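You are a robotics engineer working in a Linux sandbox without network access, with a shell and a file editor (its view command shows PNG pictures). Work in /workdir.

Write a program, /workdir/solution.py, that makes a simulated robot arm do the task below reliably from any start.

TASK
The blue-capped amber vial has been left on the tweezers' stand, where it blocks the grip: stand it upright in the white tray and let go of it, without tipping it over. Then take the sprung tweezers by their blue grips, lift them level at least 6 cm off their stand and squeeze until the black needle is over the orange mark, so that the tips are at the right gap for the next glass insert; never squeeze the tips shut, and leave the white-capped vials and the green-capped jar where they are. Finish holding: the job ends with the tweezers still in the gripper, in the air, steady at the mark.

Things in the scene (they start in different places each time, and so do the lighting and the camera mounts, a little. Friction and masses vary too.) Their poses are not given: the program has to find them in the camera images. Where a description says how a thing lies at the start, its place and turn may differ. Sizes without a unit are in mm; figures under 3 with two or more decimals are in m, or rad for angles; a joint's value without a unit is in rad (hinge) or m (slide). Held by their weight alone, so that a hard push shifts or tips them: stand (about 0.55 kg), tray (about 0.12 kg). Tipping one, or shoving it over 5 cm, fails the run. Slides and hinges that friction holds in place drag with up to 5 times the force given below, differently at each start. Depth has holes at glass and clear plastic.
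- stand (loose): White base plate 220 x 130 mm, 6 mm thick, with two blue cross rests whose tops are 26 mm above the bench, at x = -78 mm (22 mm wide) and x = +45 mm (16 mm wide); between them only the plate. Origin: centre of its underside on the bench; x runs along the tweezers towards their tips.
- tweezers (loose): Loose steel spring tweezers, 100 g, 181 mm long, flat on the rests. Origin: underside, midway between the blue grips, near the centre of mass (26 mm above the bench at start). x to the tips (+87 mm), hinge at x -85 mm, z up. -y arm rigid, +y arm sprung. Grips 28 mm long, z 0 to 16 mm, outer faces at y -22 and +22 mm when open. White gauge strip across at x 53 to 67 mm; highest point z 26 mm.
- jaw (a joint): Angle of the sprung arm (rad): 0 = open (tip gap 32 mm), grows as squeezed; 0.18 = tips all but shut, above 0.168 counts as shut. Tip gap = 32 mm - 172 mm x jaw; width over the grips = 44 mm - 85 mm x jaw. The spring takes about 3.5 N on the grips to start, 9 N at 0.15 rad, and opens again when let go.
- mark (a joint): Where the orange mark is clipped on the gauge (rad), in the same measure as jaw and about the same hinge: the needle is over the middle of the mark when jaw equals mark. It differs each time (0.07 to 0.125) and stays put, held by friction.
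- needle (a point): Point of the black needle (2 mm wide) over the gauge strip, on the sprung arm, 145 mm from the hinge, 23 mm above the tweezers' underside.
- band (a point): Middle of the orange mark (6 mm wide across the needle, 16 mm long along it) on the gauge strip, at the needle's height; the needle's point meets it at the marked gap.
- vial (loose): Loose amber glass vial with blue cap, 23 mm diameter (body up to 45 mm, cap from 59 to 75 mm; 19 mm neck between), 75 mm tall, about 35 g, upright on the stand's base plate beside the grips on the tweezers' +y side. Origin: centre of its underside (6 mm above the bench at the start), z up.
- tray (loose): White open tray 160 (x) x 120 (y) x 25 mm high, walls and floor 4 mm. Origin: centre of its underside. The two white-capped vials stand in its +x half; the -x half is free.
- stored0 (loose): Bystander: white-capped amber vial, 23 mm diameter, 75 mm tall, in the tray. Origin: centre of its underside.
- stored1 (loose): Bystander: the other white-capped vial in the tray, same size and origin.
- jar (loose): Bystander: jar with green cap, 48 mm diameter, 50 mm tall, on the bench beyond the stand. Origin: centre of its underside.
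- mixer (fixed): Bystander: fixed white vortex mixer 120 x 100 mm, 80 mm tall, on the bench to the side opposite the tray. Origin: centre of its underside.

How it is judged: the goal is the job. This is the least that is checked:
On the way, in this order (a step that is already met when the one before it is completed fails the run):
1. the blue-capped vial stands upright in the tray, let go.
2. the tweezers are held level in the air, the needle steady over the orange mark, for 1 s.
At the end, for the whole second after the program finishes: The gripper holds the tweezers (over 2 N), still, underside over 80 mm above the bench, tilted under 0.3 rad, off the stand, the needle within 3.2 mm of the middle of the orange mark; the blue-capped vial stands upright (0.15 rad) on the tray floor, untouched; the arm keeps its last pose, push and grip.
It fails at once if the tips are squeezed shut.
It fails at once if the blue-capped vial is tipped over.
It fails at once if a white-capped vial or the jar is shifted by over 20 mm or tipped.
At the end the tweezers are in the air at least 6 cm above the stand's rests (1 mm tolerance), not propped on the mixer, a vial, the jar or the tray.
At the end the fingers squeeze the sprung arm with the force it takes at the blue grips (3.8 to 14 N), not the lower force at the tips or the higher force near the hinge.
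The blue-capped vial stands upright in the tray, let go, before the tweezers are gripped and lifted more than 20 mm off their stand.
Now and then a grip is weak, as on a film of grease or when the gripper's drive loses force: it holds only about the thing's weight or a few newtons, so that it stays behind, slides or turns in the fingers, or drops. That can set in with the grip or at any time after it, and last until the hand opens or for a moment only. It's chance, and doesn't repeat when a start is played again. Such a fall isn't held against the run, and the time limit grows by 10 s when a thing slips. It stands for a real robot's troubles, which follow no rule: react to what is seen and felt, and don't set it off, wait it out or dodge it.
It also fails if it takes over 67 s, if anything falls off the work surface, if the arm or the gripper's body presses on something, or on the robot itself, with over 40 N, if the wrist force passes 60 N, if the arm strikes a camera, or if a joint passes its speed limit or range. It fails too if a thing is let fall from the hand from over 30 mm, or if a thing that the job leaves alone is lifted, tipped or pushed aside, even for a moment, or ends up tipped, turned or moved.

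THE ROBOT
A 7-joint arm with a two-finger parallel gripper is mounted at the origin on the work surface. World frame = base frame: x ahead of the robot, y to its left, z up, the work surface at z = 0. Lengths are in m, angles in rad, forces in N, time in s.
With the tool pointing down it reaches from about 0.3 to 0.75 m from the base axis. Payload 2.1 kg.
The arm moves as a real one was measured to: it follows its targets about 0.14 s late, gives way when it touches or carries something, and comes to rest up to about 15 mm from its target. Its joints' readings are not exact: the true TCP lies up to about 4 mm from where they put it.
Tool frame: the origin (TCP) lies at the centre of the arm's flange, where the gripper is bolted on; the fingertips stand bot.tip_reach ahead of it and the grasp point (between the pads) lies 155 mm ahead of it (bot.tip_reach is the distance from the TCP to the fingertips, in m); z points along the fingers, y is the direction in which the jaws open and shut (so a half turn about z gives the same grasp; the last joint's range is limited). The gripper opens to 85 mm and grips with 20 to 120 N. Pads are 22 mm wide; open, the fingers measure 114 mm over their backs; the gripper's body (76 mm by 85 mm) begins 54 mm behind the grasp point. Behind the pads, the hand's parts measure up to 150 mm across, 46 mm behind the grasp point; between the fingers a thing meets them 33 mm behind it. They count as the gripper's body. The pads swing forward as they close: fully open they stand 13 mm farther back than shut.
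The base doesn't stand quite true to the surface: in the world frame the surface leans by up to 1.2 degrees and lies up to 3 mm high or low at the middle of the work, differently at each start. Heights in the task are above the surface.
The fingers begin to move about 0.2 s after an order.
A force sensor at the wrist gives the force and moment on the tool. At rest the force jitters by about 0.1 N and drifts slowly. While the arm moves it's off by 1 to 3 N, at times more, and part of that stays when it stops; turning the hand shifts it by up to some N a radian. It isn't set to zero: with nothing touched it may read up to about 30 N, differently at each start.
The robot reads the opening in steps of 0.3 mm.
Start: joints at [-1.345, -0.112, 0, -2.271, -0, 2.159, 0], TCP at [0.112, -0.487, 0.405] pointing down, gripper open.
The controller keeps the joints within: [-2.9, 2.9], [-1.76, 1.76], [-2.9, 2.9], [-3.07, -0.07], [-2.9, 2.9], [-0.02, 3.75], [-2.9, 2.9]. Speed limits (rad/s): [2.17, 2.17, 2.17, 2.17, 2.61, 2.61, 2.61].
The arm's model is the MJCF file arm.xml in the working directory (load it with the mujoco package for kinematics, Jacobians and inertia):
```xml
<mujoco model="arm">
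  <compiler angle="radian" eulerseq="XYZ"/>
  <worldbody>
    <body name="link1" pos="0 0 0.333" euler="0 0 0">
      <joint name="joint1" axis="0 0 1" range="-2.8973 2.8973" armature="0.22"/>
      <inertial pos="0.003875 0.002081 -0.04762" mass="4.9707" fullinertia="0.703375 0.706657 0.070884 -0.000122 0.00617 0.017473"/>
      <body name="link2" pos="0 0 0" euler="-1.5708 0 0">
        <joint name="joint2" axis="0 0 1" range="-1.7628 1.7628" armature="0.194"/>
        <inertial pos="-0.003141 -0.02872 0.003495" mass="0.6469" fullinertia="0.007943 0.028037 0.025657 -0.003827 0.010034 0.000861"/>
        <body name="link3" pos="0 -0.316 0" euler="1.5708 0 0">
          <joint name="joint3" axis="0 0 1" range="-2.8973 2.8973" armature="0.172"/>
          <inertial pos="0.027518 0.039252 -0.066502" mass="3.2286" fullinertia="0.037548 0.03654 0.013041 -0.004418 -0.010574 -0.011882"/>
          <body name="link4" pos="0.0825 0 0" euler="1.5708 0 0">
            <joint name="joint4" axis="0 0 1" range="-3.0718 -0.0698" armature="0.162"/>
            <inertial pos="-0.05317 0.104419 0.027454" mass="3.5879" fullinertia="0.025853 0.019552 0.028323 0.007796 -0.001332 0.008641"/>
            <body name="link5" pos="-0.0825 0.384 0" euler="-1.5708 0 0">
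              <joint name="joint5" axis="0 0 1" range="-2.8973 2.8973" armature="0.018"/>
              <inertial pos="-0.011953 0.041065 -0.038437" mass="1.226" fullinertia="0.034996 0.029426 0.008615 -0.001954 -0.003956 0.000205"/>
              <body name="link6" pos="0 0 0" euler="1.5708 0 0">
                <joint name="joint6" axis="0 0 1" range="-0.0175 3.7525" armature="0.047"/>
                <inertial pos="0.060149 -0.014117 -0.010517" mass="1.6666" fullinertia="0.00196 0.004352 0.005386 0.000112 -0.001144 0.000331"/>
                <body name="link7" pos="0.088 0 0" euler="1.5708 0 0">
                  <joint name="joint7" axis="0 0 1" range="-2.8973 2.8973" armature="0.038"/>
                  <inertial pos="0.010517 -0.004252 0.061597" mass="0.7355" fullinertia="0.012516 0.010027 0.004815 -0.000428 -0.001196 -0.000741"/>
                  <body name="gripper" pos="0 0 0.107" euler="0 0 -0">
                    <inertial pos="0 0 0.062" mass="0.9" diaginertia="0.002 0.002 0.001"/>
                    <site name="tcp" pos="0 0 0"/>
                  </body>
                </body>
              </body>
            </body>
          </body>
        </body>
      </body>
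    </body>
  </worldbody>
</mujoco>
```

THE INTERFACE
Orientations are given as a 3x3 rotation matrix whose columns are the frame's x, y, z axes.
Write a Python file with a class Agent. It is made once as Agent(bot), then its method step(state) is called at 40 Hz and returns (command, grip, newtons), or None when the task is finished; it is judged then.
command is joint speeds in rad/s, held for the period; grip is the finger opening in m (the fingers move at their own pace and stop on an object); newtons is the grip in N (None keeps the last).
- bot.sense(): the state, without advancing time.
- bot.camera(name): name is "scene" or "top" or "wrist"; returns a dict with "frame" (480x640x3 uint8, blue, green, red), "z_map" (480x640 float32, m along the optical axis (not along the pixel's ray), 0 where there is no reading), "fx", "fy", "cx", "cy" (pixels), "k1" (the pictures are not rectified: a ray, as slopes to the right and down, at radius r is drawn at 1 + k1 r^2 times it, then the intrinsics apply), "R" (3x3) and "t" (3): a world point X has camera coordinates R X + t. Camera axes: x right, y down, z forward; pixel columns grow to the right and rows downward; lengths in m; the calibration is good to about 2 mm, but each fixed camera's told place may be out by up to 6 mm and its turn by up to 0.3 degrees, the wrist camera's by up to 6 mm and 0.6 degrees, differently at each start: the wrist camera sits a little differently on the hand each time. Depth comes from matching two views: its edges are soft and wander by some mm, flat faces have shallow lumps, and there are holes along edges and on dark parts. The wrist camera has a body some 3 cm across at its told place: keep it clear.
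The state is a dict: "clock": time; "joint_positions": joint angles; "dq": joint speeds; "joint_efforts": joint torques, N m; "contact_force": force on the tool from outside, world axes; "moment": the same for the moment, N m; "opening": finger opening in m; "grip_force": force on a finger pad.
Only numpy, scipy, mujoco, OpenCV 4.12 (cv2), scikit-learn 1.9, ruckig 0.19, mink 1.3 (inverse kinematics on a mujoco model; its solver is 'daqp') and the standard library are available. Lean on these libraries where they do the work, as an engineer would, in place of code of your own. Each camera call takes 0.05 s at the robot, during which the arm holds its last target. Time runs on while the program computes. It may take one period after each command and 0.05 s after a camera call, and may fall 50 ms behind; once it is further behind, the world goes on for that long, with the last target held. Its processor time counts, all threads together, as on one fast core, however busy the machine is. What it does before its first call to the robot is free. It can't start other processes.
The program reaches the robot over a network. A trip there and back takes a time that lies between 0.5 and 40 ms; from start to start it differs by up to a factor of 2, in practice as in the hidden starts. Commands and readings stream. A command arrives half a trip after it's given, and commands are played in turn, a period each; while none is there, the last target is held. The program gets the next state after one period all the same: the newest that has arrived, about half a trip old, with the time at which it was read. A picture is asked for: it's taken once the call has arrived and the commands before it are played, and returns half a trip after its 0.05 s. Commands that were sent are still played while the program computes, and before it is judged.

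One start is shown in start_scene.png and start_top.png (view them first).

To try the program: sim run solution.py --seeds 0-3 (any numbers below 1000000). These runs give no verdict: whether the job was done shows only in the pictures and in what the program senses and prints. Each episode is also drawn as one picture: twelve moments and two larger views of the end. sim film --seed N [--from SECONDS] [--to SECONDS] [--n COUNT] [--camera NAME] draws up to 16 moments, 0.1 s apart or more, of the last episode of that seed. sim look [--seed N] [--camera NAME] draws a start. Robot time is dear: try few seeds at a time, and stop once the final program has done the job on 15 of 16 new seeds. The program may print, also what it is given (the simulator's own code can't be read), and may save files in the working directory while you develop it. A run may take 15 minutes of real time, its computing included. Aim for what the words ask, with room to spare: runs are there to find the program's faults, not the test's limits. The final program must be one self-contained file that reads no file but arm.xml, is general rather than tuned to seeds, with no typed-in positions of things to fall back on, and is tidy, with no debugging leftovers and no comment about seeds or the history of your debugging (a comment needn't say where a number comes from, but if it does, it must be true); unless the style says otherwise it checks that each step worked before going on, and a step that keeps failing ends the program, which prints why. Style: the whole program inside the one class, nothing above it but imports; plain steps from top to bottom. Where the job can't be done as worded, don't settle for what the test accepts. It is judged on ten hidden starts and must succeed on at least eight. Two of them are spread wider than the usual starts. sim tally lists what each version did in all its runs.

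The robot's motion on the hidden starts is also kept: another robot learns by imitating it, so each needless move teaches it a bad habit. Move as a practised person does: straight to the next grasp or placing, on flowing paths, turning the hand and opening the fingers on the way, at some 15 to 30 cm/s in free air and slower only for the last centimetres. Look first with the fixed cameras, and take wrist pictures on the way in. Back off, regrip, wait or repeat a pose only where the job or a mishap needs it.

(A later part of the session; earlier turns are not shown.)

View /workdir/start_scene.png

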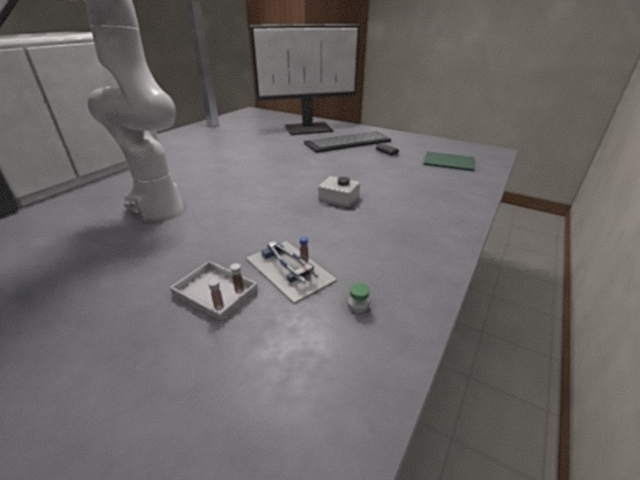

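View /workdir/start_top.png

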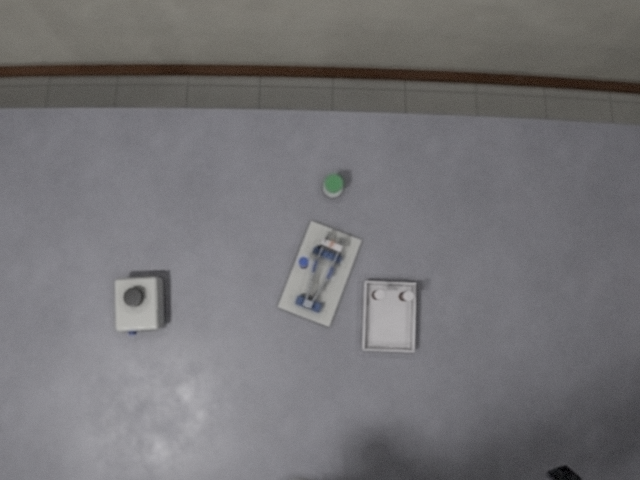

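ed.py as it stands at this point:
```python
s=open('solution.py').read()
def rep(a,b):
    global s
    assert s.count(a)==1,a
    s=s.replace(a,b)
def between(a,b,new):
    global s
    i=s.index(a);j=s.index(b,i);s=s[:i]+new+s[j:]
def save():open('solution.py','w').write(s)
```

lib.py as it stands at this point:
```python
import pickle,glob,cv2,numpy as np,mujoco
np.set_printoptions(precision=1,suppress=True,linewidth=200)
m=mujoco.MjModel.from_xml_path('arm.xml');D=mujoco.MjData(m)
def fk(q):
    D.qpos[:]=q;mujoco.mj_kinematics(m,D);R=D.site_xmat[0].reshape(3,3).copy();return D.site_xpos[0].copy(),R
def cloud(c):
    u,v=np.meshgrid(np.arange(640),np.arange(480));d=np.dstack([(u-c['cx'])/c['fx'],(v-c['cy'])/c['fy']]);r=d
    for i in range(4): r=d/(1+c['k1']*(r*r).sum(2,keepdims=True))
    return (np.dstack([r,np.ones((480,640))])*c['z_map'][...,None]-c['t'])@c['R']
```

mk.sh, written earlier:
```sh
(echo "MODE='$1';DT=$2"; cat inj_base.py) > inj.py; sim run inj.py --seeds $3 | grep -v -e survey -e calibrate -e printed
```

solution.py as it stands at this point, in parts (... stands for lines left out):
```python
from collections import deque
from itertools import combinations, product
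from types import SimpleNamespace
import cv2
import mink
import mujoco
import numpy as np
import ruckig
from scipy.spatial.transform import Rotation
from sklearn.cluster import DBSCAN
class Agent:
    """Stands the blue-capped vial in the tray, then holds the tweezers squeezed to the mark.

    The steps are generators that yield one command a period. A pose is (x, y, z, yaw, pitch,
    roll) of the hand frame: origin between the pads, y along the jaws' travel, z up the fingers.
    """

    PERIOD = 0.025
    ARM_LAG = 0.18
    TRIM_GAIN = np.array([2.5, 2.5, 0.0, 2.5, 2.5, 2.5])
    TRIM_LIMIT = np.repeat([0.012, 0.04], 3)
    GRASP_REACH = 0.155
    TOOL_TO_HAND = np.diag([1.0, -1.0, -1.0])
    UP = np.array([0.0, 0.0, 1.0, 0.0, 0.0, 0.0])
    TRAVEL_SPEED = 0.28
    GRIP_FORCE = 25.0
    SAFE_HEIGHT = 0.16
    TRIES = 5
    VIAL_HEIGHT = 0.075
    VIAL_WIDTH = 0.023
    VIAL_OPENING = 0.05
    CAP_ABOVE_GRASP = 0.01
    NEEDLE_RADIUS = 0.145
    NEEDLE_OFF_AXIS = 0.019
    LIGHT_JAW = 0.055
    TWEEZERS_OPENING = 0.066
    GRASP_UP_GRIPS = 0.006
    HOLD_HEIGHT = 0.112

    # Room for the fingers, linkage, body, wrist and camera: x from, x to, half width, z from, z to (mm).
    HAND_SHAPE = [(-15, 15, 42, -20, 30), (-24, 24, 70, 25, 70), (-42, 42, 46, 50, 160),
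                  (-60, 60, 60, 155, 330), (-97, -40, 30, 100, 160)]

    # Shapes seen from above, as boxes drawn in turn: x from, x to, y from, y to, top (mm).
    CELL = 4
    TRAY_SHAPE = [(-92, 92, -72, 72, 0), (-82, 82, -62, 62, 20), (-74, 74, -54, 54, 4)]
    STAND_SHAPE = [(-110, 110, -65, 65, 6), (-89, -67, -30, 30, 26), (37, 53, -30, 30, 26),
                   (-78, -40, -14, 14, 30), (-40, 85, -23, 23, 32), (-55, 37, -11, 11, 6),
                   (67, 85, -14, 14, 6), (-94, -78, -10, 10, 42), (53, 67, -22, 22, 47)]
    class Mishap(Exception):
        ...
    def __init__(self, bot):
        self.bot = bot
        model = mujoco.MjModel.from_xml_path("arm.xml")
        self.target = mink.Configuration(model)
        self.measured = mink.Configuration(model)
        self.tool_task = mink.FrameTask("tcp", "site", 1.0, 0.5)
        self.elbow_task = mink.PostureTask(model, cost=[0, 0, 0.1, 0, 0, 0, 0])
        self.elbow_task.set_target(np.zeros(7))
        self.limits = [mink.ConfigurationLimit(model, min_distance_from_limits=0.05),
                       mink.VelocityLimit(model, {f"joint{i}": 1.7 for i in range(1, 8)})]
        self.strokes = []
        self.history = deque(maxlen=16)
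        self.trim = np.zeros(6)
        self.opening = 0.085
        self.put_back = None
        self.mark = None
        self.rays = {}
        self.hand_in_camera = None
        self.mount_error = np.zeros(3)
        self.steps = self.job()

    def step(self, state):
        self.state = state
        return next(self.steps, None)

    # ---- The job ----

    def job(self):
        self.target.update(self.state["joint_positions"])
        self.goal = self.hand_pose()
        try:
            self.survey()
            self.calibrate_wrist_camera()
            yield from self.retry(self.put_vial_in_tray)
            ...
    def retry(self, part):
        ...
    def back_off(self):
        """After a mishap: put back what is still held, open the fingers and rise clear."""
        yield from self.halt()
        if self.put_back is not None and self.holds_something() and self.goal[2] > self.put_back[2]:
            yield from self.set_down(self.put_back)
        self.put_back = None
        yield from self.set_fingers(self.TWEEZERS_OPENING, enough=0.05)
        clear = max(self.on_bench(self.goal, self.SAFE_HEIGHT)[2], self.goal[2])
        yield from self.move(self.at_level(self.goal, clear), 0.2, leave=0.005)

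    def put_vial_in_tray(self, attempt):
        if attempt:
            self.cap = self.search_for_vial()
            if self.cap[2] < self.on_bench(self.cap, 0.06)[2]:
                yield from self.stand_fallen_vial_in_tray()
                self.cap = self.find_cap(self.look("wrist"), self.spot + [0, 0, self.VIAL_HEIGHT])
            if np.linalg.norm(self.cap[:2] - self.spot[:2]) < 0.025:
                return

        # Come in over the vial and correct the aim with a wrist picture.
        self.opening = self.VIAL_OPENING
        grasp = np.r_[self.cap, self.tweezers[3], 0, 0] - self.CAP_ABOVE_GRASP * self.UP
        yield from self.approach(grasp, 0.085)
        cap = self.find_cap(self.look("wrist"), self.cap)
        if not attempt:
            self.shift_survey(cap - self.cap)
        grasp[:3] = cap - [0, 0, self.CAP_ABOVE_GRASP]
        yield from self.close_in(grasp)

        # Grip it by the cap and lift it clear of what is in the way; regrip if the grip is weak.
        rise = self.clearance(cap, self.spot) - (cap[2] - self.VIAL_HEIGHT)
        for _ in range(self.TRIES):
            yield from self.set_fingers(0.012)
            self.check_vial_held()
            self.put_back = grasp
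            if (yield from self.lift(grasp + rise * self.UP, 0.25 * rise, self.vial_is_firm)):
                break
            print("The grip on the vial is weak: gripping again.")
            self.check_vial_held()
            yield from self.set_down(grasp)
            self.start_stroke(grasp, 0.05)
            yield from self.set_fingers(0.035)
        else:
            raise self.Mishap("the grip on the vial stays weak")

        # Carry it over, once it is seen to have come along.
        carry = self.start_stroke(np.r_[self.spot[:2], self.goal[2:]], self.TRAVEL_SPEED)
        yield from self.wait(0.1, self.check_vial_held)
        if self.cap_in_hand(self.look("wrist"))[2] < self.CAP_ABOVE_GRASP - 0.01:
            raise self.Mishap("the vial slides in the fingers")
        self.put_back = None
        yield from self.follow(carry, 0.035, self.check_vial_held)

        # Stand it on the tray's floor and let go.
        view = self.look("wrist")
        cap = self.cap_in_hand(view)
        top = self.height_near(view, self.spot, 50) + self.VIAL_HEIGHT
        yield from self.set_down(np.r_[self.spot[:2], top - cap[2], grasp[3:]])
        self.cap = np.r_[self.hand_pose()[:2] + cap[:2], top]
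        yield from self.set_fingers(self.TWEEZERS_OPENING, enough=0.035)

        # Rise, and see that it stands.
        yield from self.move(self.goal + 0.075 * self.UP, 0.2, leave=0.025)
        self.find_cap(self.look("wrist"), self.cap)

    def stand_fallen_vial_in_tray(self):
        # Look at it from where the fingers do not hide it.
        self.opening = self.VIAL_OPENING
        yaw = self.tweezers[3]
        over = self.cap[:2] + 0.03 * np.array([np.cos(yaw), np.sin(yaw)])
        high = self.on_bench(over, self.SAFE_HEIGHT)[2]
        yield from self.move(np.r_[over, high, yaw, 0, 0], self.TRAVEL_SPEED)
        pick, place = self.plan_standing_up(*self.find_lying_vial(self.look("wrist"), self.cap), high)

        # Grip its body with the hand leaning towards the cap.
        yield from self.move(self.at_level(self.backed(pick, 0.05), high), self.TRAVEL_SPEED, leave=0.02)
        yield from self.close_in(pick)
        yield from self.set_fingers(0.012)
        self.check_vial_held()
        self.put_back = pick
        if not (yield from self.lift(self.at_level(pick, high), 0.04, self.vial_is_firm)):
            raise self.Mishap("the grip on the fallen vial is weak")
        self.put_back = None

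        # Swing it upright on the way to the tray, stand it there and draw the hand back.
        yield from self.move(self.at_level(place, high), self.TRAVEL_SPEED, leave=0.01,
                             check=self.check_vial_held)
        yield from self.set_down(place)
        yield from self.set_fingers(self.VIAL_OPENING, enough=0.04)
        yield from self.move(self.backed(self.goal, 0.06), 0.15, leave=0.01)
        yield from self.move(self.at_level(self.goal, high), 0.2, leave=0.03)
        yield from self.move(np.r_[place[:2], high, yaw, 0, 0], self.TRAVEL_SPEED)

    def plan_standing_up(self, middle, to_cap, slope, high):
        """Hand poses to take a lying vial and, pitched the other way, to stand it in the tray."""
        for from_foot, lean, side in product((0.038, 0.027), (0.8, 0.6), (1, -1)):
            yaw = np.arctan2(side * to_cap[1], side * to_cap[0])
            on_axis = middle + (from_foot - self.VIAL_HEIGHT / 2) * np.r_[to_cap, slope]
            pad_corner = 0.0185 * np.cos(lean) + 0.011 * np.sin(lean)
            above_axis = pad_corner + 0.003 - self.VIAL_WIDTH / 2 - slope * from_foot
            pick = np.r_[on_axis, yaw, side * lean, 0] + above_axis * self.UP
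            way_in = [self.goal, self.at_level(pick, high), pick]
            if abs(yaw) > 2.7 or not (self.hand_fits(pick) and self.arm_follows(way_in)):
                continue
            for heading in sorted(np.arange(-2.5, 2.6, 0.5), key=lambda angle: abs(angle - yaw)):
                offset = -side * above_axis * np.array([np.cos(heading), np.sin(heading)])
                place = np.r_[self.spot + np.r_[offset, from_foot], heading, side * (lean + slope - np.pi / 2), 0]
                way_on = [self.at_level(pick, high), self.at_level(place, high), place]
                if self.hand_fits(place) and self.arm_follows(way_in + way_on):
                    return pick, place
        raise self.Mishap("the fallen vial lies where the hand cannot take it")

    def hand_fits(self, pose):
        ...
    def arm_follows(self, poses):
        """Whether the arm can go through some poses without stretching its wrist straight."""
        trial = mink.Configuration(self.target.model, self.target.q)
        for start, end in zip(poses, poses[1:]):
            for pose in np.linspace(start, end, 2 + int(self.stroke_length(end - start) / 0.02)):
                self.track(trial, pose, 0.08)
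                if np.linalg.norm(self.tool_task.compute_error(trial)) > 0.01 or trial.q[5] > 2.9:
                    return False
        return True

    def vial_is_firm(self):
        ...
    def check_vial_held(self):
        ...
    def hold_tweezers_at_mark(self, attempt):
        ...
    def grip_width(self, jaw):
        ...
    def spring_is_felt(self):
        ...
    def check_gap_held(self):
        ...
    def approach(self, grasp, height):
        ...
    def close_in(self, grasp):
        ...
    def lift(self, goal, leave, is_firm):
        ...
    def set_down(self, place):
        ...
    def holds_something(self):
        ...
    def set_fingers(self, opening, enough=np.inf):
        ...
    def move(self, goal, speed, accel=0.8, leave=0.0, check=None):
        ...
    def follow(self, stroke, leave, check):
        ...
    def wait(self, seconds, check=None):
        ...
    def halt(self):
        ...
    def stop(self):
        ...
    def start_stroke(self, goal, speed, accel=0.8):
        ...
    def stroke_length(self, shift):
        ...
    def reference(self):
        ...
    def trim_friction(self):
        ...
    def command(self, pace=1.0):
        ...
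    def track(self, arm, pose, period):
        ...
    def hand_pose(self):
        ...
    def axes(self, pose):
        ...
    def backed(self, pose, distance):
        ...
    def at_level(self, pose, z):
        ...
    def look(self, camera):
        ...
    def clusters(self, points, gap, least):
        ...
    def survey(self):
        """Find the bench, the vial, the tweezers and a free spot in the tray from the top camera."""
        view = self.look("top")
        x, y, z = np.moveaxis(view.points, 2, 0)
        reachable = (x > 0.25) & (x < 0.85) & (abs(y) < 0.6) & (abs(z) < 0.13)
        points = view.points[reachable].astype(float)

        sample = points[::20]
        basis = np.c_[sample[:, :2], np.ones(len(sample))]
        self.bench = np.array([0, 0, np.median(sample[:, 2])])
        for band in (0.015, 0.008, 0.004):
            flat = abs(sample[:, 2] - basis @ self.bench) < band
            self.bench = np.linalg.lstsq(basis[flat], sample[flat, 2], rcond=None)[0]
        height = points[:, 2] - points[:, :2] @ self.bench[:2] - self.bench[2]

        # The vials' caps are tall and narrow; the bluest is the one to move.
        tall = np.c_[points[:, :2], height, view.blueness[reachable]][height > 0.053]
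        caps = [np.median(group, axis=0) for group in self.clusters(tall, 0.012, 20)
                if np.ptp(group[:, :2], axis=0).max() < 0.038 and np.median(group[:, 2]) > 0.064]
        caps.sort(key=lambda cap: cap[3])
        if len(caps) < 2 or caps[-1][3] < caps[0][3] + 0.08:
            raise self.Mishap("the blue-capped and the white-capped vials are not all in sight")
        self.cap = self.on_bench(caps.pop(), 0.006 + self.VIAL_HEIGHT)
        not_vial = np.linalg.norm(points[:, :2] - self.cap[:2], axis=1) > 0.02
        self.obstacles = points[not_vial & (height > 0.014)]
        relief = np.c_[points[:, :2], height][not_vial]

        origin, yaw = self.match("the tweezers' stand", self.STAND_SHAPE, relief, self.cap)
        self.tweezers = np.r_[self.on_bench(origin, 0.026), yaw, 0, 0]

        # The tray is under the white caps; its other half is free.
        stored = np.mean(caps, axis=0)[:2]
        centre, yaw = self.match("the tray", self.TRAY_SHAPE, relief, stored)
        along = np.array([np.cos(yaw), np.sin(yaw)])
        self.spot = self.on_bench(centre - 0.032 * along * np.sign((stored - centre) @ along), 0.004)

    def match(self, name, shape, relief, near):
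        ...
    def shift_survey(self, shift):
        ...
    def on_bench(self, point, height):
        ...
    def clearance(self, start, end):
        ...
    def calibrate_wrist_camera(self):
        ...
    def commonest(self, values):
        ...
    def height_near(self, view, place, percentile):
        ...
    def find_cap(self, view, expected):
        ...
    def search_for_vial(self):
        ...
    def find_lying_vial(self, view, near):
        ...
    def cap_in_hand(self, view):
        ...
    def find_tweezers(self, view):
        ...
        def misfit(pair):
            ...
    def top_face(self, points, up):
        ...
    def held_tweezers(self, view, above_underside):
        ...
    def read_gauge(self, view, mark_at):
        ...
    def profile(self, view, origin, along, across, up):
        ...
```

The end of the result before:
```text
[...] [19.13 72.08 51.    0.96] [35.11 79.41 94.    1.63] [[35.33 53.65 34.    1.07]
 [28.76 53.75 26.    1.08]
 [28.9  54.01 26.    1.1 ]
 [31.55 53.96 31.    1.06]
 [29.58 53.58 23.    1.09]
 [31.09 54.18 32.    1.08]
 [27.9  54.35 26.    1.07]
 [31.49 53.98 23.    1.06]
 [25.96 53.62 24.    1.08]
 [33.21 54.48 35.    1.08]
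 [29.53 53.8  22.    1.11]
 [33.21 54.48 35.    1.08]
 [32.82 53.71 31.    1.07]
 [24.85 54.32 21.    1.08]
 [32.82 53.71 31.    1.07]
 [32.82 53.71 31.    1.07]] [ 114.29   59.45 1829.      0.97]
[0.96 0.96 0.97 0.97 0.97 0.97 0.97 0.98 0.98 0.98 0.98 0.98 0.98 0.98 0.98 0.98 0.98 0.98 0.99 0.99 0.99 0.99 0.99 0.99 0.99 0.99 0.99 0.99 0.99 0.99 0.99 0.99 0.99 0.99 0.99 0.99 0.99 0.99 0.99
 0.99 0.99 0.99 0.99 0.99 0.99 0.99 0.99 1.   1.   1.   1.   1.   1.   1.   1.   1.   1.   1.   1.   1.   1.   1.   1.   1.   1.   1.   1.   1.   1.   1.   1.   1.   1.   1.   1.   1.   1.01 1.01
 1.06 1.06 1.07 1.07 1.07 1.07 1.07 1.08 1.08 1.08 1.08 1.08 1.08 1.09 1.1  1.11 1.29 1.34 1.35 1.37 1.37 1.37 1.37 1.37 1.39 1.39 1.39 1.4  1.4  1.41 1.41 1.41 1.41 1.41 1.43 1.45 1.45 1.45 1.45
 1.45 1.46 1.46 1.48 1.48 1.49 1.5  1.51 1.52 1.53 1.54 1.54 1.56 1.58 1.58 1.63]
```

```bash
cd /workdir; python - <<'E'
import ed,re
from ed import rep,between
rep("axis=0).max() < 0.038","axis=0).max() < 0.06")
between("    PERIOD = 0.025","    # Room for the fingers",'''    # The arm and the hand.
    PERIOD = 0.025
    ARM_LAG = 0.18
    TRIM_GAIN = np.array([2.5, 2.5, 0.0, 2.5, 2.5, 2.5])
    TRIM_LIMIT = np.repeat([0.012, 0.04], 3)
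    GRASP_REACH = 0.155
    TOOL_TO_HAND = np.diag([1.0, -1.0, -1.0])
    UP = np.array([0.0, 0.0, 1.0, 0.0, 0.0, 0.0])
    TRAVEL_SPEED = 0.28
    GRIP_FORCE = 25.0
    SAFE_HEIGHT = 0.16
    TRIES = 5

    # The vial.
    VIAL_HEIGHT = 0.075
    VIAL_WIDTH = 0.023
    VIAL_OPENING = 0.05
    VIAL_CLOSING = 0.012
    CAP_ABOVE_GRASP = 0.01

    # The tweezers.
    NEEDLE_RADIUS = 0.145
    NEEDLE_OFF_AXIS = 0.019
    TWEEZERS_OPENING = 0.066
    GRASP_UP_GRIPS = 0.006
    LIGHT_JAW = 0.055  # short of any mark, yet squeezed enough to lift them
    HOLD_HEIGHT = 0.112  # of their underside, above the bench

''')
ed.s=ed.s.replace("set_fingers(0.012)","set_fingers(self.VIAL_CLOSING)")
between("        self.strokes = []\n        self.history","        self.steps =",'''        self.state = self.goal = None
        self.strokes = []
        self.history = deque(maxlen=16)
        self.trim = np.zeros(6)
        self.opening = 0.085

        self.rays = {}
        self.hand_in_camera = None
        self.mount_error = np.zeros(3)
        self.bench = self.obstacles = self.cap = self.spot = None
        self.tweezers = self.on_rests = self.mark = None
        self.put_back = None  # where what is held is set down after a mishap

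''')
s=ed.s
head,body=s.split("    # ---- The job ----\n\n")
body=re.sub(r"    # ---- \w+ ----\n\n","",body)
M={re.match(r"    def (\w+)",m).group(1):m.rstrip()+"\n" for m in re.split(r"(?m)^(?=    def )",body) if m.strip()}
order={"The job":"job put_vial_in_tray hold_tweezers_at_mark grip_width vial_is_firm check_vial_held spring_is_felt check_gap_held holds_something",
"After a mishap":"retry back_off stand_fallen_vial_in_tray plan_standing_up hand_fits arm_follows",
"Moving":"approach close_in lift set_down set_fingers move follow wait halt stop start_stroke stroke_length reference trim_friction command track hand_pose axes backed at_level",
"Seeing the bench":"survey match shift_survey on_bench clearance calibrate_wrist_camera",
"Seeing the vial":"find_cap cap_in_hand search_for_vial find_lying_vial",
"Seeing the tweezers":"find_tweezers read_gauge held_tweezers",
"Pictures and points":"look profile clusters height_near top_face commonest"}
out=head+"\n".join("    # ---- %s ----\n\n"%k+"\n".join(M.pop(n) for n in v.split()) for k,v in order.items())
assert not M,M
open('solution.py','w').write(out)
E
wc -l solution.py; awk 'length>112' solution.py; sed -n '/# ---- Moving/,/# ---- Seeing the bench/p' solution.py; bash mk.sh drop_vial 1.0 38-38; bash mk.sh weak 0 39-39
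```

```text
745 solution.py
                place = np.r_[self.spot + np.r_[offset, from_foot], heading, side * (lean + slope - np.pi / 2), 0]
    # ---- Moving ----

    def approach(self, grasp, height):
        """Travel to a height above a grasp and round the corner into the descent."""
        yield from self.move(grasp + height * self.UP, self.TRAVEL_SPEED, leave=0.03)
        self.start_stroke(grasp, 0.15, accel=0.35)
        yield from self.wait(0.375)

    def close_in(self, grasp):
        """Bend the descent towards the corrected grasp and finish it, unless the hand bumps."""
        force = self.state["contact_force"][2]
        if self.stroke_length(grasp - self.goal) > 0.03:
            yield from self.halt()
            yield from self.move(self.backed(grasp, 0.05), 0.15, leave=0.003)
        self.start_stroke(grasp, 0.08, accel=0.35)
        while sum(stroke.left * stroke.length for stroke in self.strokes) > 0.0005:
            yield self.command()
            if self.state["contact_force"][2] - force > 12:
                raise self.Mishap("the hand bumped into something")

    def lift(self, goal, leave, is_firm):
        """Lift what is held. A weak grip brakes the hand; False if it is still weak at rest."""
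        stroke = self.start_stroke(goal, 0.18)
        pace = 1.0
        while stroke.left * stroke.length > leave or pace < 1:
            pace = min(max(pace, 0) + 0.2, 1) if is_firm() else pace - 0.17
            if pace < -0.7:
                self.stop()
                return False
            yield self.command(max(pace, 0))
        return True

    def set_down(self, place):
        """Lower the hand to a pose, creeping at the end until what it holds is felt to land."""
        if np.linalg.norm(self.goal[:2] - place[:2]) > 0.002:
            yield from self.move(self.at_level(place, self.goal[2]), 0.15, leave=0.003)
        near = self.at_level(place, min(self.goal[2], place[2] + 0.009))
        lowering, creeping = self.start_stroke(near, 0.15, accel=0.5), None
        forces = deque([self.state["contact_force"][2]] * 20, maxlen=20)
        heights = deque([np.inf], maxlen=3)
        while self.strokes:
            if not creeping and lowering.left * lowering.length < 0.003:
                creeping = self.start_stroke(place - 0.012 * self.UP, 0.025)
            yield self.command()
            forces.append(self.state["contact_force"][2])
            heights.append(self.hand_pose()[2])
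            push, stalled = forces[-1] - np.median(forces), heights[0] - heights[-1] < 0.0006
            if push > 10 or (creeping and stalled and push > 3) or not self.holds_something():
                self.stop()
                self.goal[2] = heights[-1] - 0.002

    def set_fingers(self, opening, enough=np.inf):
        """Order a finger opening and wait until the fingers rest or have opened far enough."""
        self.opening = opening
        yield from self.wait(0.3)
        recent = deque(maxlen=4)
        for _ in range(50):
            recent.append(self.state["opening"])
            if recent[-1] > enough or (len(recent) == 4 and np.ptp(recent) < 0.0004):
                return
            yield self.command()

    def move(self, goal, speed, accel=0.8, leave=0.0, check=None):
        yield from self.follow(self.start_stroke(goal, speed, accel), leave, check)

    def follow(self, stroke, leave, check):
        """Run a stroke; return with a distance still left, so that the next one blends in."""
        while stroke.left * stroke.length > leave:
            yield from self.wait(self.PERIOD, check)

    def wait(self, seconds, check=None):
        for _ in range(round(seconds / self.PERIOD)):
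            yield self.command()
            if check:
                check()

    def halt(self):
        for pace in np.linspace(1, 0, 8) if self.strokes else ():
            yield self.command(pace)
        self.stop()

    def stop(self):
        self.goal, self.strokes = self.reference(), []

    def start_stroke(self, goal, speed, accel=0.8):
        """Add a straight, jerk-limited stroke from the last goal; running strokes add up."""
        shift = goal - self.goal
        length = self.stroke_length(shift)
        wish = ruckig.InputParameter(1)
        wish.current_position, wish.target_position = [0.0], [length]
        wish.max_velocity, wish.max_acceleration, wish.max_jerk = [speed], [accel], [7 * accel]
        profile = ruckig.Trajectory(1)
        ruckig.Ruckig(1).calculate(wish, profile)
        self.goal = goal.copy()
        self.strokes.append(SimpleNamespace(shift=shift, length=length, profile=profile,
                                            time=0.0, left=1.0))
        return self.strokes[-1]

    def stroke_length(self, shift):
        """A turn of one radian takes as long as 25 cm of travel."""
        return max(np.linalg.norm(shift[:3]), 0.25 * np.linalg.norm(shift[3:]), 1e-6)

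    def reference(self):
        return self.goal - sum(stroke.left * stroke.shift for stroke in self.strokes)

    def trim_friction(self):
        """Joint friction leaves the hand off its path: slowly trim the axes that are near rest."""
        times, poses = map(np.array, zip(*self.history))
        travel = np.ptp(poses, axis=0)
        if travel.any():
            due = [np.interp(self.state["clock"] - self.ARM_LAG, times, axis) for axis in poses.T]
            gain = self.TRIM_GAIN / (1 + (2.5 * travel / self.TRIM_LIMIT) ** 2)
            self.trim += gain * self.PERIOD * (due - self.hand_pose())
            self.trim = np.clip(self.trim, -self.TRIM_LIMIT, self.TRIM_LIMIT)

    def command(self, pace=1.0):
        """Advance the strokes by one period and return the command that follows them."""
        for stroke in self.strokes:
            stroke.time += pace * self.PERIOD
            done = stroke.time >= stroke.profile.duration
            stroke.left = 0 if done else 1 - stroke.profile.at_time(stroke.time)[0][0] / stroke.length
        self.strokes = [stroke for stroke in self.strokes if stroke.left > 0]
        self.history.append((self.state["clock"], self.reference()))
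        self.trim_friction()
        speeds = self.track(self.target, self.reference() + self.trim, self.PERIOD)
        if np.linalg.norm(self.tool_task.compute_error(self.target)[:3]) > 0.025:
            raise self.Mishap("the arm cannot follow its path")
        return speeds, self.opening, self.GRIP_FORCE

    def track(self, arm, pose, period):
        """Step an arm model towards a hand pose for a period; return the joint speeds."""
        tool = self.axes(pose) @ self.TOOL_TO_HAND
        self.tool_task.set_target(mink.SE3.from_rotation_and_translation(
            mink.SO3.from_matrix(tool), self.backed(pose, self.GRASP_REACH)[:3]))
        speeds = mink.solve_ik(arm, [self.tool_task, self.elbow_task], period, "daqp", 1e-6,
                               limits=self.limits)
        arm.integrate_inplace(speeds, period)
        return speeds

    def hand_pose(self):
        self.measured.update(self.state["joint_positions"])
        tcp = self.measured.get_transform_frame_to_world("tcp", "site")
        tool = tcp.rotation().as_matrix()
        angles = Rotation.from_matrix(tool @ self.TOOL_TO_HAND).as_euler("ZYX")
        return np.r_[tcp.translation() + self.GRASP_REACH * tool[:, 2], angles]

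    def axes(self, pose):
        return Rotation.from_euler("ZYX", pose[3:]).as_matrix()

    def backed(self, pose, distance):
        """A pose moved along its own z axis."""
        return np.r_[pose[:3] + distance * self.axes(pose)[:, 2], pose[3:]]

    def at_level(self, pose, z):
        return np.r_[pose[:2], z, pose[3:]]

    # ---- Seeing the bench ----
seed 38: ran (19.9 s, 0.11 s of it while the program computed)
  peaks (forces smoothed over 0.04 s; joint_speed as a share of its limit): {'wrist_N': 3.02, 'joint_speed': 0.68}
    3.24 find_cap [586.9, 4.8, 82.3]
    5.17 find_cap [585.2, 2.2, 110.1]
    put_vial_in_tray: the vial is not between the fingers.
    6.99 search_for_vial [542.8, 124.7, 21.6]
    7.75 find_lying_vial [554.2, 95.2, 10.1, -268.4, 963.3, 0.0]
    7.75 plan_standing_up [554.1, 95.7, 22.3, 1842.5, 800.0, 0.0, 527.6, 254.0, 39.0, 1500.0, -770.8, 0.0]
    put_vial_in_tray: the arm cannot follow its path.
    Stopped: the arm cannot follow its path.
    end 18.55 opening 50.11 force 0.00
    d/run_1799219848_24328.pk
seed 38 drawn, picture: /workdir/pics/film_44_38.png
1 run
seed 39: ran (22.91 s, 0.23 s of it while the program computed)
  peaks (forces smoothed over 0.04 s; joint_speed as a share of its limit): {'wrist_N': 5.2, 'joint_speed': 0.33}
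    3.51 find_cap [548.2, 104.3, 85.3]
    The grip on the vial is weak: gripping again.
    7.58 find_cap [549.0, 106.6, 114.8]
    8.48 find_cap [553.5, 263.5, 151.9]
    10.49 find_cap [576.3, 328.2, 88.1]
    12.02 find_tweezers [529.4, 67.9, 29.2, -315.2, -19.2, 0.0, 586.7, 51.6, 53.0]
    12.02 read_gauge [115.8]
    hold_tweezers_at_mark: the fingers do not hold the marked gap.
    17.70 find_tweezers [529.9, 67.5, 29.2, -327.3, -18.9, 0.0, 587.0, 50.5, 52.9]
    20.85 held_tweezers [11.2, 0.2, 1.6]
    21.50 held_tweezers [15.0, 0.2, 1.6]
    Done: the vial is in the tray and the tweezers are held at the mark.
    end 21.50 opening 34.45 force 7.60
    d/run_1799219894_25274.pk
seed 39 drawn, picture: /workdir/pics/film_45_39.png
1 run
```

```bash
cd /workdir; python - <<'E'
from lib import *
np.set_printoptions(precision=2)
log,p=pickle.load(open('d/run_1799219848_24328.pk','rb'))
for l in log[470::12]:print('%.1f'%l[0]['clock'],l[0]['joint_positions'],l[1],l[0]['opening'])
E
```

```text
12.2 [ 0.44  0.61 -0.01 -2.   -1.    2.15 -0.64] [0.55 0.1  0.04 1.84 0.8  0.  ] 0.021576
12.5 [ 0.44  0.56 -0.01 -2.   -0.99  2.12 -0.66] [0.55 0.1  0.1  1.84 0.8  0.  ] 0.021924
12.8 [ 0.44  0.43 -0.   -2.02 -0.93  2.06 -0.76] [0.55 0.1  0.15 1.84 0.78 0.  ] 0.021924
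13.1 [ 0.45  0.32 -0.   -2.05 -0.79  2.05 -0.88] [0.55 0.12 0.16 1.79 0.55 0.  ] 0.021924
13.4 [ 0.4   0.27 -0.01 -2.07 -0.48  2.17 -1.06] [0.54 0.15 0.16 1.72 0.22 0.  ] 0.021924
13.7 [ 0.34  0.23 -0.01 -2.11 -0.08  2.31 -1.3 ] [ 0.54  0.19  0.16  1.64 -0.11  0.  ] 0.021924
14.0 [ 0.31  0.21 -0.01 -2.17  0.39  2.39 -1.61] [ 0.53  0.22  0.16  1.57 -0.43  0.  ] 0.021924
14.3 [ 0.28  0.21 -0.01 -2.22  0.89  2.4  -1.96] [ 0.53  0.25  0.16  1.51 -0.72  0.  ] 0.021924
14.6 [ 0.27  0.21 -0.01 -2.25  1.13  2.36 -2.14] [ 0.53  0.25  0.15  1.5  -0.77  0.  ] 0.021924
14.9 [ 0.27  0.24 -0.01 -2.25  1.19  2.36 -2.2 ] [ 0.53  0.25  0.11  1.5  -0.77  0.  ] 0.021924
15.2 [ 0.27  0.35 -0.01 -2.22  1.27  2.38 -2.3 ] [ 0.53  0.25  0.07  1.5  -0.77  0.  ] 0.021924
15.5 [ 0.27  0.46 -0.01 -2.17  1.33  2.39 -2.38] [ 0.53  0.25  0.05  1.5  -0.77  0.  ] 0.021924
15.8 [ 0.27  0.49 -0.01 -2.15  1.36  2.39 -2.41] [ 0.53  0.25  0.04  1.5  -0.77  0.  ] 0.021924
16.1 [ 0.27  0.5  -0.01 -2.15  1.37  2.4  -2.43] [ 0.53  0.25  0.03  1.5  -0.77  0.  ] 0.021924
16.4 [ 0.27  0.51 -0.01 -2.15  1.38  2.4  -2.44] [ 0.53  0.25  0.03  1.5  -0.77  0.  ] 0.021924
16.7 [ 0.27  0.51 -0.   -2.15  1.38  2.4  -2.44] [ 0.53  0.25  0.03  1.5  -0.77  0.  ] 0.038628
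17.0 [ 0.27  0.52 -0.   -2.15  1.38  2.41 -2.44] [ 0.53  0.24  0.04  1.5  -0.77  0.  ] 0.050112000000000004
17.3 [ 0.23  0.49 -0.01 -2.15  1.34  2.4  -2.43] [ 0.52  0.21  0.07  1.5  -0.77  0.  ] 0.050112000000000004
17.6 [ 0.19  0.41 -0.01 -2.19  1.28  2.36 -2.39] [ 0.52  0.21  0.11  1.5  -0.77  0.  ] 0.050112000000000004
17.9 [ 0.19  0.29 -0.01 -2.23  1.19  2.32 -2.27] [ 0.52  0.21  0.16  1.48 -0.76  0.  ] 0.050112000000000004
18.2 [ 0.2   0.17 -0.   -2.29  1.13  2.38 -2.11] [ 0.53  0.22  0.16  1.29 -0.62  0.  ] 0.050112000000000004
18.5 [ 0.34  0.13  0.   -2.36  0.98  2.67 -1.69] [ 0.53  0.23  0.16  1.02 -0.42  0.  ] 0.050112000000000004
```

```bash
cd /workdir; python - <<'E'
from ed import *
rep("    GRIP_FORCE = 25.0","    LEANING_SPEED = 0.18\n    GRIP_FORCE = 25.0")
rep("self.backed(pick, 0.05), high), self.TRAVEL_SPEED","self.backed(pick, 0.05), high), self.LEANING_SPEED")
rep("self.at_level(place, high), self.TRAVEL_SPEED","self.at_level(place, high), self.LEANING_SPEED")
rep("self.move(np.r_[place[:2], high, yaw, 0, 0], self.TRAVEL_SPEED)","self.move(np.r_[place[:2], high, yaw, 0, 0], self.LEANING_SPEED)")
between("                offset = -side","                if self.hand_fits(place)",'''                offset = np.r_[-side * above_axis * np.array([np.cos(heading), np.sin(heading)]), from_foot]
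                place = np.r_[self.spot + offset, heading, side * (lean + slope - np.pi / 2), 0]
                way_on = [self.at_level(pose, high) for pose in (pick, place)]
                way_on += [place, way_on[1], np.r_[way_on[1][:3], self.goal[3:]]]
''')
rep("self.track(trial, pose, 0.08)","self.track(trial, pose, 0.018 / self.LEANING_SPEED)")
save()
E
bash mk.sh drop_vial 1.0 38-38; bash mk.sh drop_vial 1.3 40-41
```

```text
seed 38: ran (30.61 s, 0.23 s of it while the program computed)
  peaks (forces smoothed over 0.04 s; joint_speed as a share of its limit): {'wrist_N': 3.9, 'joint_speed': 0.6}
    3.29 find_cap [587.1, 4.9, 82.5]
    5.04 find_cap [586.8, 3.2, 109.3]
    put_vial_in_tray: the vial is not between the fingers.
    7.04 search_for_vial [543.1, 190.5, 20.8]
    7.75 find_lying_vial [553.5, 161.1, 9.5, -234.7, 972.1, 0.0]
    7.75 plan_standing_up [556.0, 150.9, 21.7, 1807.7, 800.0, 0.0, 522.0, 276.7, 28.2, -1000.0, -770.8, 0.0]
    23.79 find_cap [526.7, 271.3, 75.9]
    25.54 find_tweezers [618.0, -31.8, 28.6, 499.7, -9.6, 0.0, 667.4, 2.5, 51.5]
    25.54 read_gauge [87.3]
    28.55 held_tweezers [50.6, -2.0, -3.0]
    29.20 held_tweezers [43.4, -2.0, -2.9]
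    Done: the vial is in the tray and the tweezers are held at the mark.
    end 29.20 opening 36.54 force 6.40
    d/run_1799219972_26534.pk
seed 38 drawn, picture: /workdir/pics/film_46_38.png
1 run
seed 40: ran (30.52 s, 0.24 s of it while the program computed)
  peaks (forces smoothed over 0.04 s; joint_speed as a share of its limit): {'wrist_N': 4.09, 'joint_speed': 0.57}
    3.48 find_cap [530.0, 104.2, 84.5]
    5.28 find_cap [536.2, 106.8, 119.5]
    put_vial_in_tray: the vial is not between the fingers.
    7.48 search_for_vial [501.6, -174.0, 29.1]
    7.98 find_lying_vial [508.9, -144.2, 17.3, -189.7, -981.9, 10.6]
    7.98 plan_standing_up [508.8, -144.7, 29.2, -1761.6, 800.0, 0.0, 506.8, -297.0, 50.3, 1000.0, -760.2, 0.0]
    23.56 find_cap [515.1, -288.7, 86.6]
    25.47 find_tweezers [507.1, 70.2, 29.9, -635.3, -0.5, 0.0, 558.8, 39.2, 52.7]
    25.47 read_gauge [85.8]
    28.47 held_tweezers [27.1, 0.5, 0.1]
    29.12 held_tweezers [23.3, 0.5, 0.5]
    Done: the vial is in the tray and the tweezers are held at the mark.
    end 29.12 opening 36.89 force 6.49
    d/run_1799220042_27671.pk
seed 41: ran (31.32 s, 0.31 s of it while the program computed)
  peaks (forces smoothed over 0.04 s; joint_speed as a share of its limit): {'wrist_N': 6.71, 'joint_speed': 0.58}
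    3.78 find_cap [599.2, 160.6, 81.7]
    5.53 find_cap [604.7, 161.7, 107.7]
    put_vial_in_tray: the vial is not between the fingers.
    7.89 search_for_vial [595.5, -131.2, 29.0]
    8.62 find_lying_vial [598.4, -100.2, 16.8, -19.9, -999.8, 9.5]
    8.62 plan_standing_up [598.4, -100.7, 28.8, -1590.7, 800.0, 0.0, 591.8, -230.5, 49.2, 1000.0, -761.3, 0.0]
    24.38 find_cap [599.9, -220.5, 87.1]
    26.26 find_tweezers [624.1, 121.3, 27.4, 338.0, -12.8, 0.0, 680.2, 141.8, 50.9]
    26.26 read_gauge [125.3]
    29.26 held_tweezers [30.1, -2.1, -3.7]
    29.92 held_tweezers [23.9, -2.1, -3.7]
    Done: the vial is in the tray and the tweezers are held at the mark.
    end 29.92 opening 33.41 force 7.48
    d/run_1799220042_27672.pk
seed 40 drawn, picture: /workdir/pics/film_48_40.png
seed 41 drawn, picture: /workdir/pics/film_48_41.png
2 run
```

```bash
cd /workdir; sim run solution.py --seeds 1000-1015 > final.txt; grep -v -e printed -e drawn final.txt; python - <<'E'
import re,cv2,numpy as np
fs=re.findall(r'picture: (\S+)',open('final.txt').read());ims=[]
for f in fs:
    a=cv2.imread(f)[675:];ims.append(np.hstack([a[40:420,190:410],cv2.resize(a[110:370,680:1120],(420,380))]))
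ims+=[ims[0]*0]*(-len(ims)%3)
cv2.imwrite('o.png',np.vstack([np.hstack(ims[i:i+3]) for i in range(0,len(ims),3)]))
E
```

View /workdir/o.png

```text
seed 1000: ran (15.19 s, 0.22 s of it while the program computed)
  peaks (forces smoothed over 0.04 s; joint_speed as a share of its limit): {'wrist_N': 3.83, 'joint_speed': 0.29}
    Done: the vial is in the tray and the tweezers are held at the mark.
seed 1001: ran (15.17 s, 0.3 s of it while the program computed)
  peaks (forces smoothed over 0.04 s; joint_speed as a share of its limit): {'wrist_N': 4.21, 'joint_speed': 0.32}
    Done: the vial is in the tray and the tweezers are held at the mark.
seed 1002: ran (15.19 s, 0.22 s of it while the program computed)
  peaks (forces smoothed over 0.04 s; joint_speed as a share of its limit): {'wrist_N': 3.82, 'joint_speed': 0.3}
    Done: the vial is in the tray and the tweezers are held at the mark.
seed 1003: ran (14.47 s, 0.19 s of it while the program computed)
  peaks (forces smoothed over 0.04 s; joint_speed as a share of its limit): {'wrist_N': 4.11, 'joint_speed': 0.3}
    Done: the vial is in the tray and the tweezers are held at the mark.
seed 1004: ran (14.82 s, 0.17 s of it while the program computed)
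  peaks (forces smoothed over 0.04 s; joint_speed as a share of its limit): {'wrist_N': 4.3, 'joint_speed': 0.31}
    Done: the vial is in the tray and the tweezers are held at the mark.
seed 1005: ran (17.87 s, 0.18 s of it while the program computed)
  peaks (forces smoothed over 0.04 s; joint_speed as a share of its limit): {'wrist_N': 4.76, 'joint_speed': 0.37}
    The grip on the vial is weak: gripping again.
    Done: the vial is in the tray and the tweezers are held at the mark.
seed 1006: ran (14.18 s, 0.18 s of it while the program computed)
  peaks (forces smoothed over 0.04 s; joint_speed as a share of its limit): {'wrist_N': 4.42, 'joint_speed': 0.3}
    Done: the vial is in the tray and the tweezers are held at the mark.
seed 1007: ran (17.14 s, 0.19 s of it while the program computed)
  peaks (forces smoothed over 0.04 s; joint_speed as a share of its limit): {'wrist_N': 4.74, 'joint_speed': 0.33}
    The grip on the vial is weak: gripping again.
    Done: the vial is in the tray and the tweezers are held at the mark.
seed 1008: ran (14.62 s, 0.16 s of it while the program computed)
  peaks (forces smoothed over 0.04 s; joint_speed as a share of its limit): {'wrist_N': 3.8, 'joint_speed': 0.31}
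    Done: the vial is in the tray and the tweezers are held at the mark.
seed 1009: ran (14.96 s, 0.21 s of it while the program computed)
  peaks (forces smoothed over 0.04 s; joint_speed as a share of its limit): {'wrist_N': 2.91, 'joint_speed': 0.3}
    Done: the vial is in the tray and the tweezers are held at the mark.
seed 1010: ran (18.19 s, 0.22 s of it while the program computed)
  peaks (forces smoothed over 0.04 s; joint_speed as a share of its limit): {'wrist_N': 3.42, 'joint_speed': 0.33}
    The grip on the vial is weak: gripping again.
    Done: the vial is in the tray and the tweezers are held at the mark.
seed 1011: ran (15.44 s, 0.17 s of it while the program computed)
  peaks (forces smoothed over 0.04 s; joint_speed as a share of its limit): {'wrist_N': 3.92, 'joint_speed': 0.34}
    Done: the vial is in the tray and the tweezers are held at the mark.
seed 1012: ran (16.03 s, 0.2 s of it while the program computed)
  peaks (forces smoothed over 0.04 s; joint_speed as a share of its limit): {'wrist_N': 4.69, 'joint_speed': 0.32}
    Done: the vial is in the tray and the tweezers are held at the mark.
seed 1013: ran (15.02 s, 0.14 s of it while the program computed)
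  peaks (forces smoothed over 0.04 s; joint_speed as a share of its limit): {'wrist_N': 4.01, 'joint_speed': 0.32}
    Done: the vial is in the tray and the tweezers are held at the mark.
seed 1014: ran (15.06 s, 0.16 s of it while the program computed)
  peaks (forces smoothed over 0.04 s; joint_speed as a share of its limit): {'wrist_N': 4.13, 'joint_speed': 0.32}
    Done: the vial is in the tray and the tweezers are held at the mark.
seed 1015: ran (17.81 s, 0.18 s of it while the program computed)
  peaks (forces smoothed over 0.04 s; joint_speed as a share of its limit): {'wrist_N': 4.69, 'joint_speed': 0.32}
    The grip on the vial is weak: gripping again.
    Done: the vial is in the tray and the tweezers are held at the mark.
16 run
```

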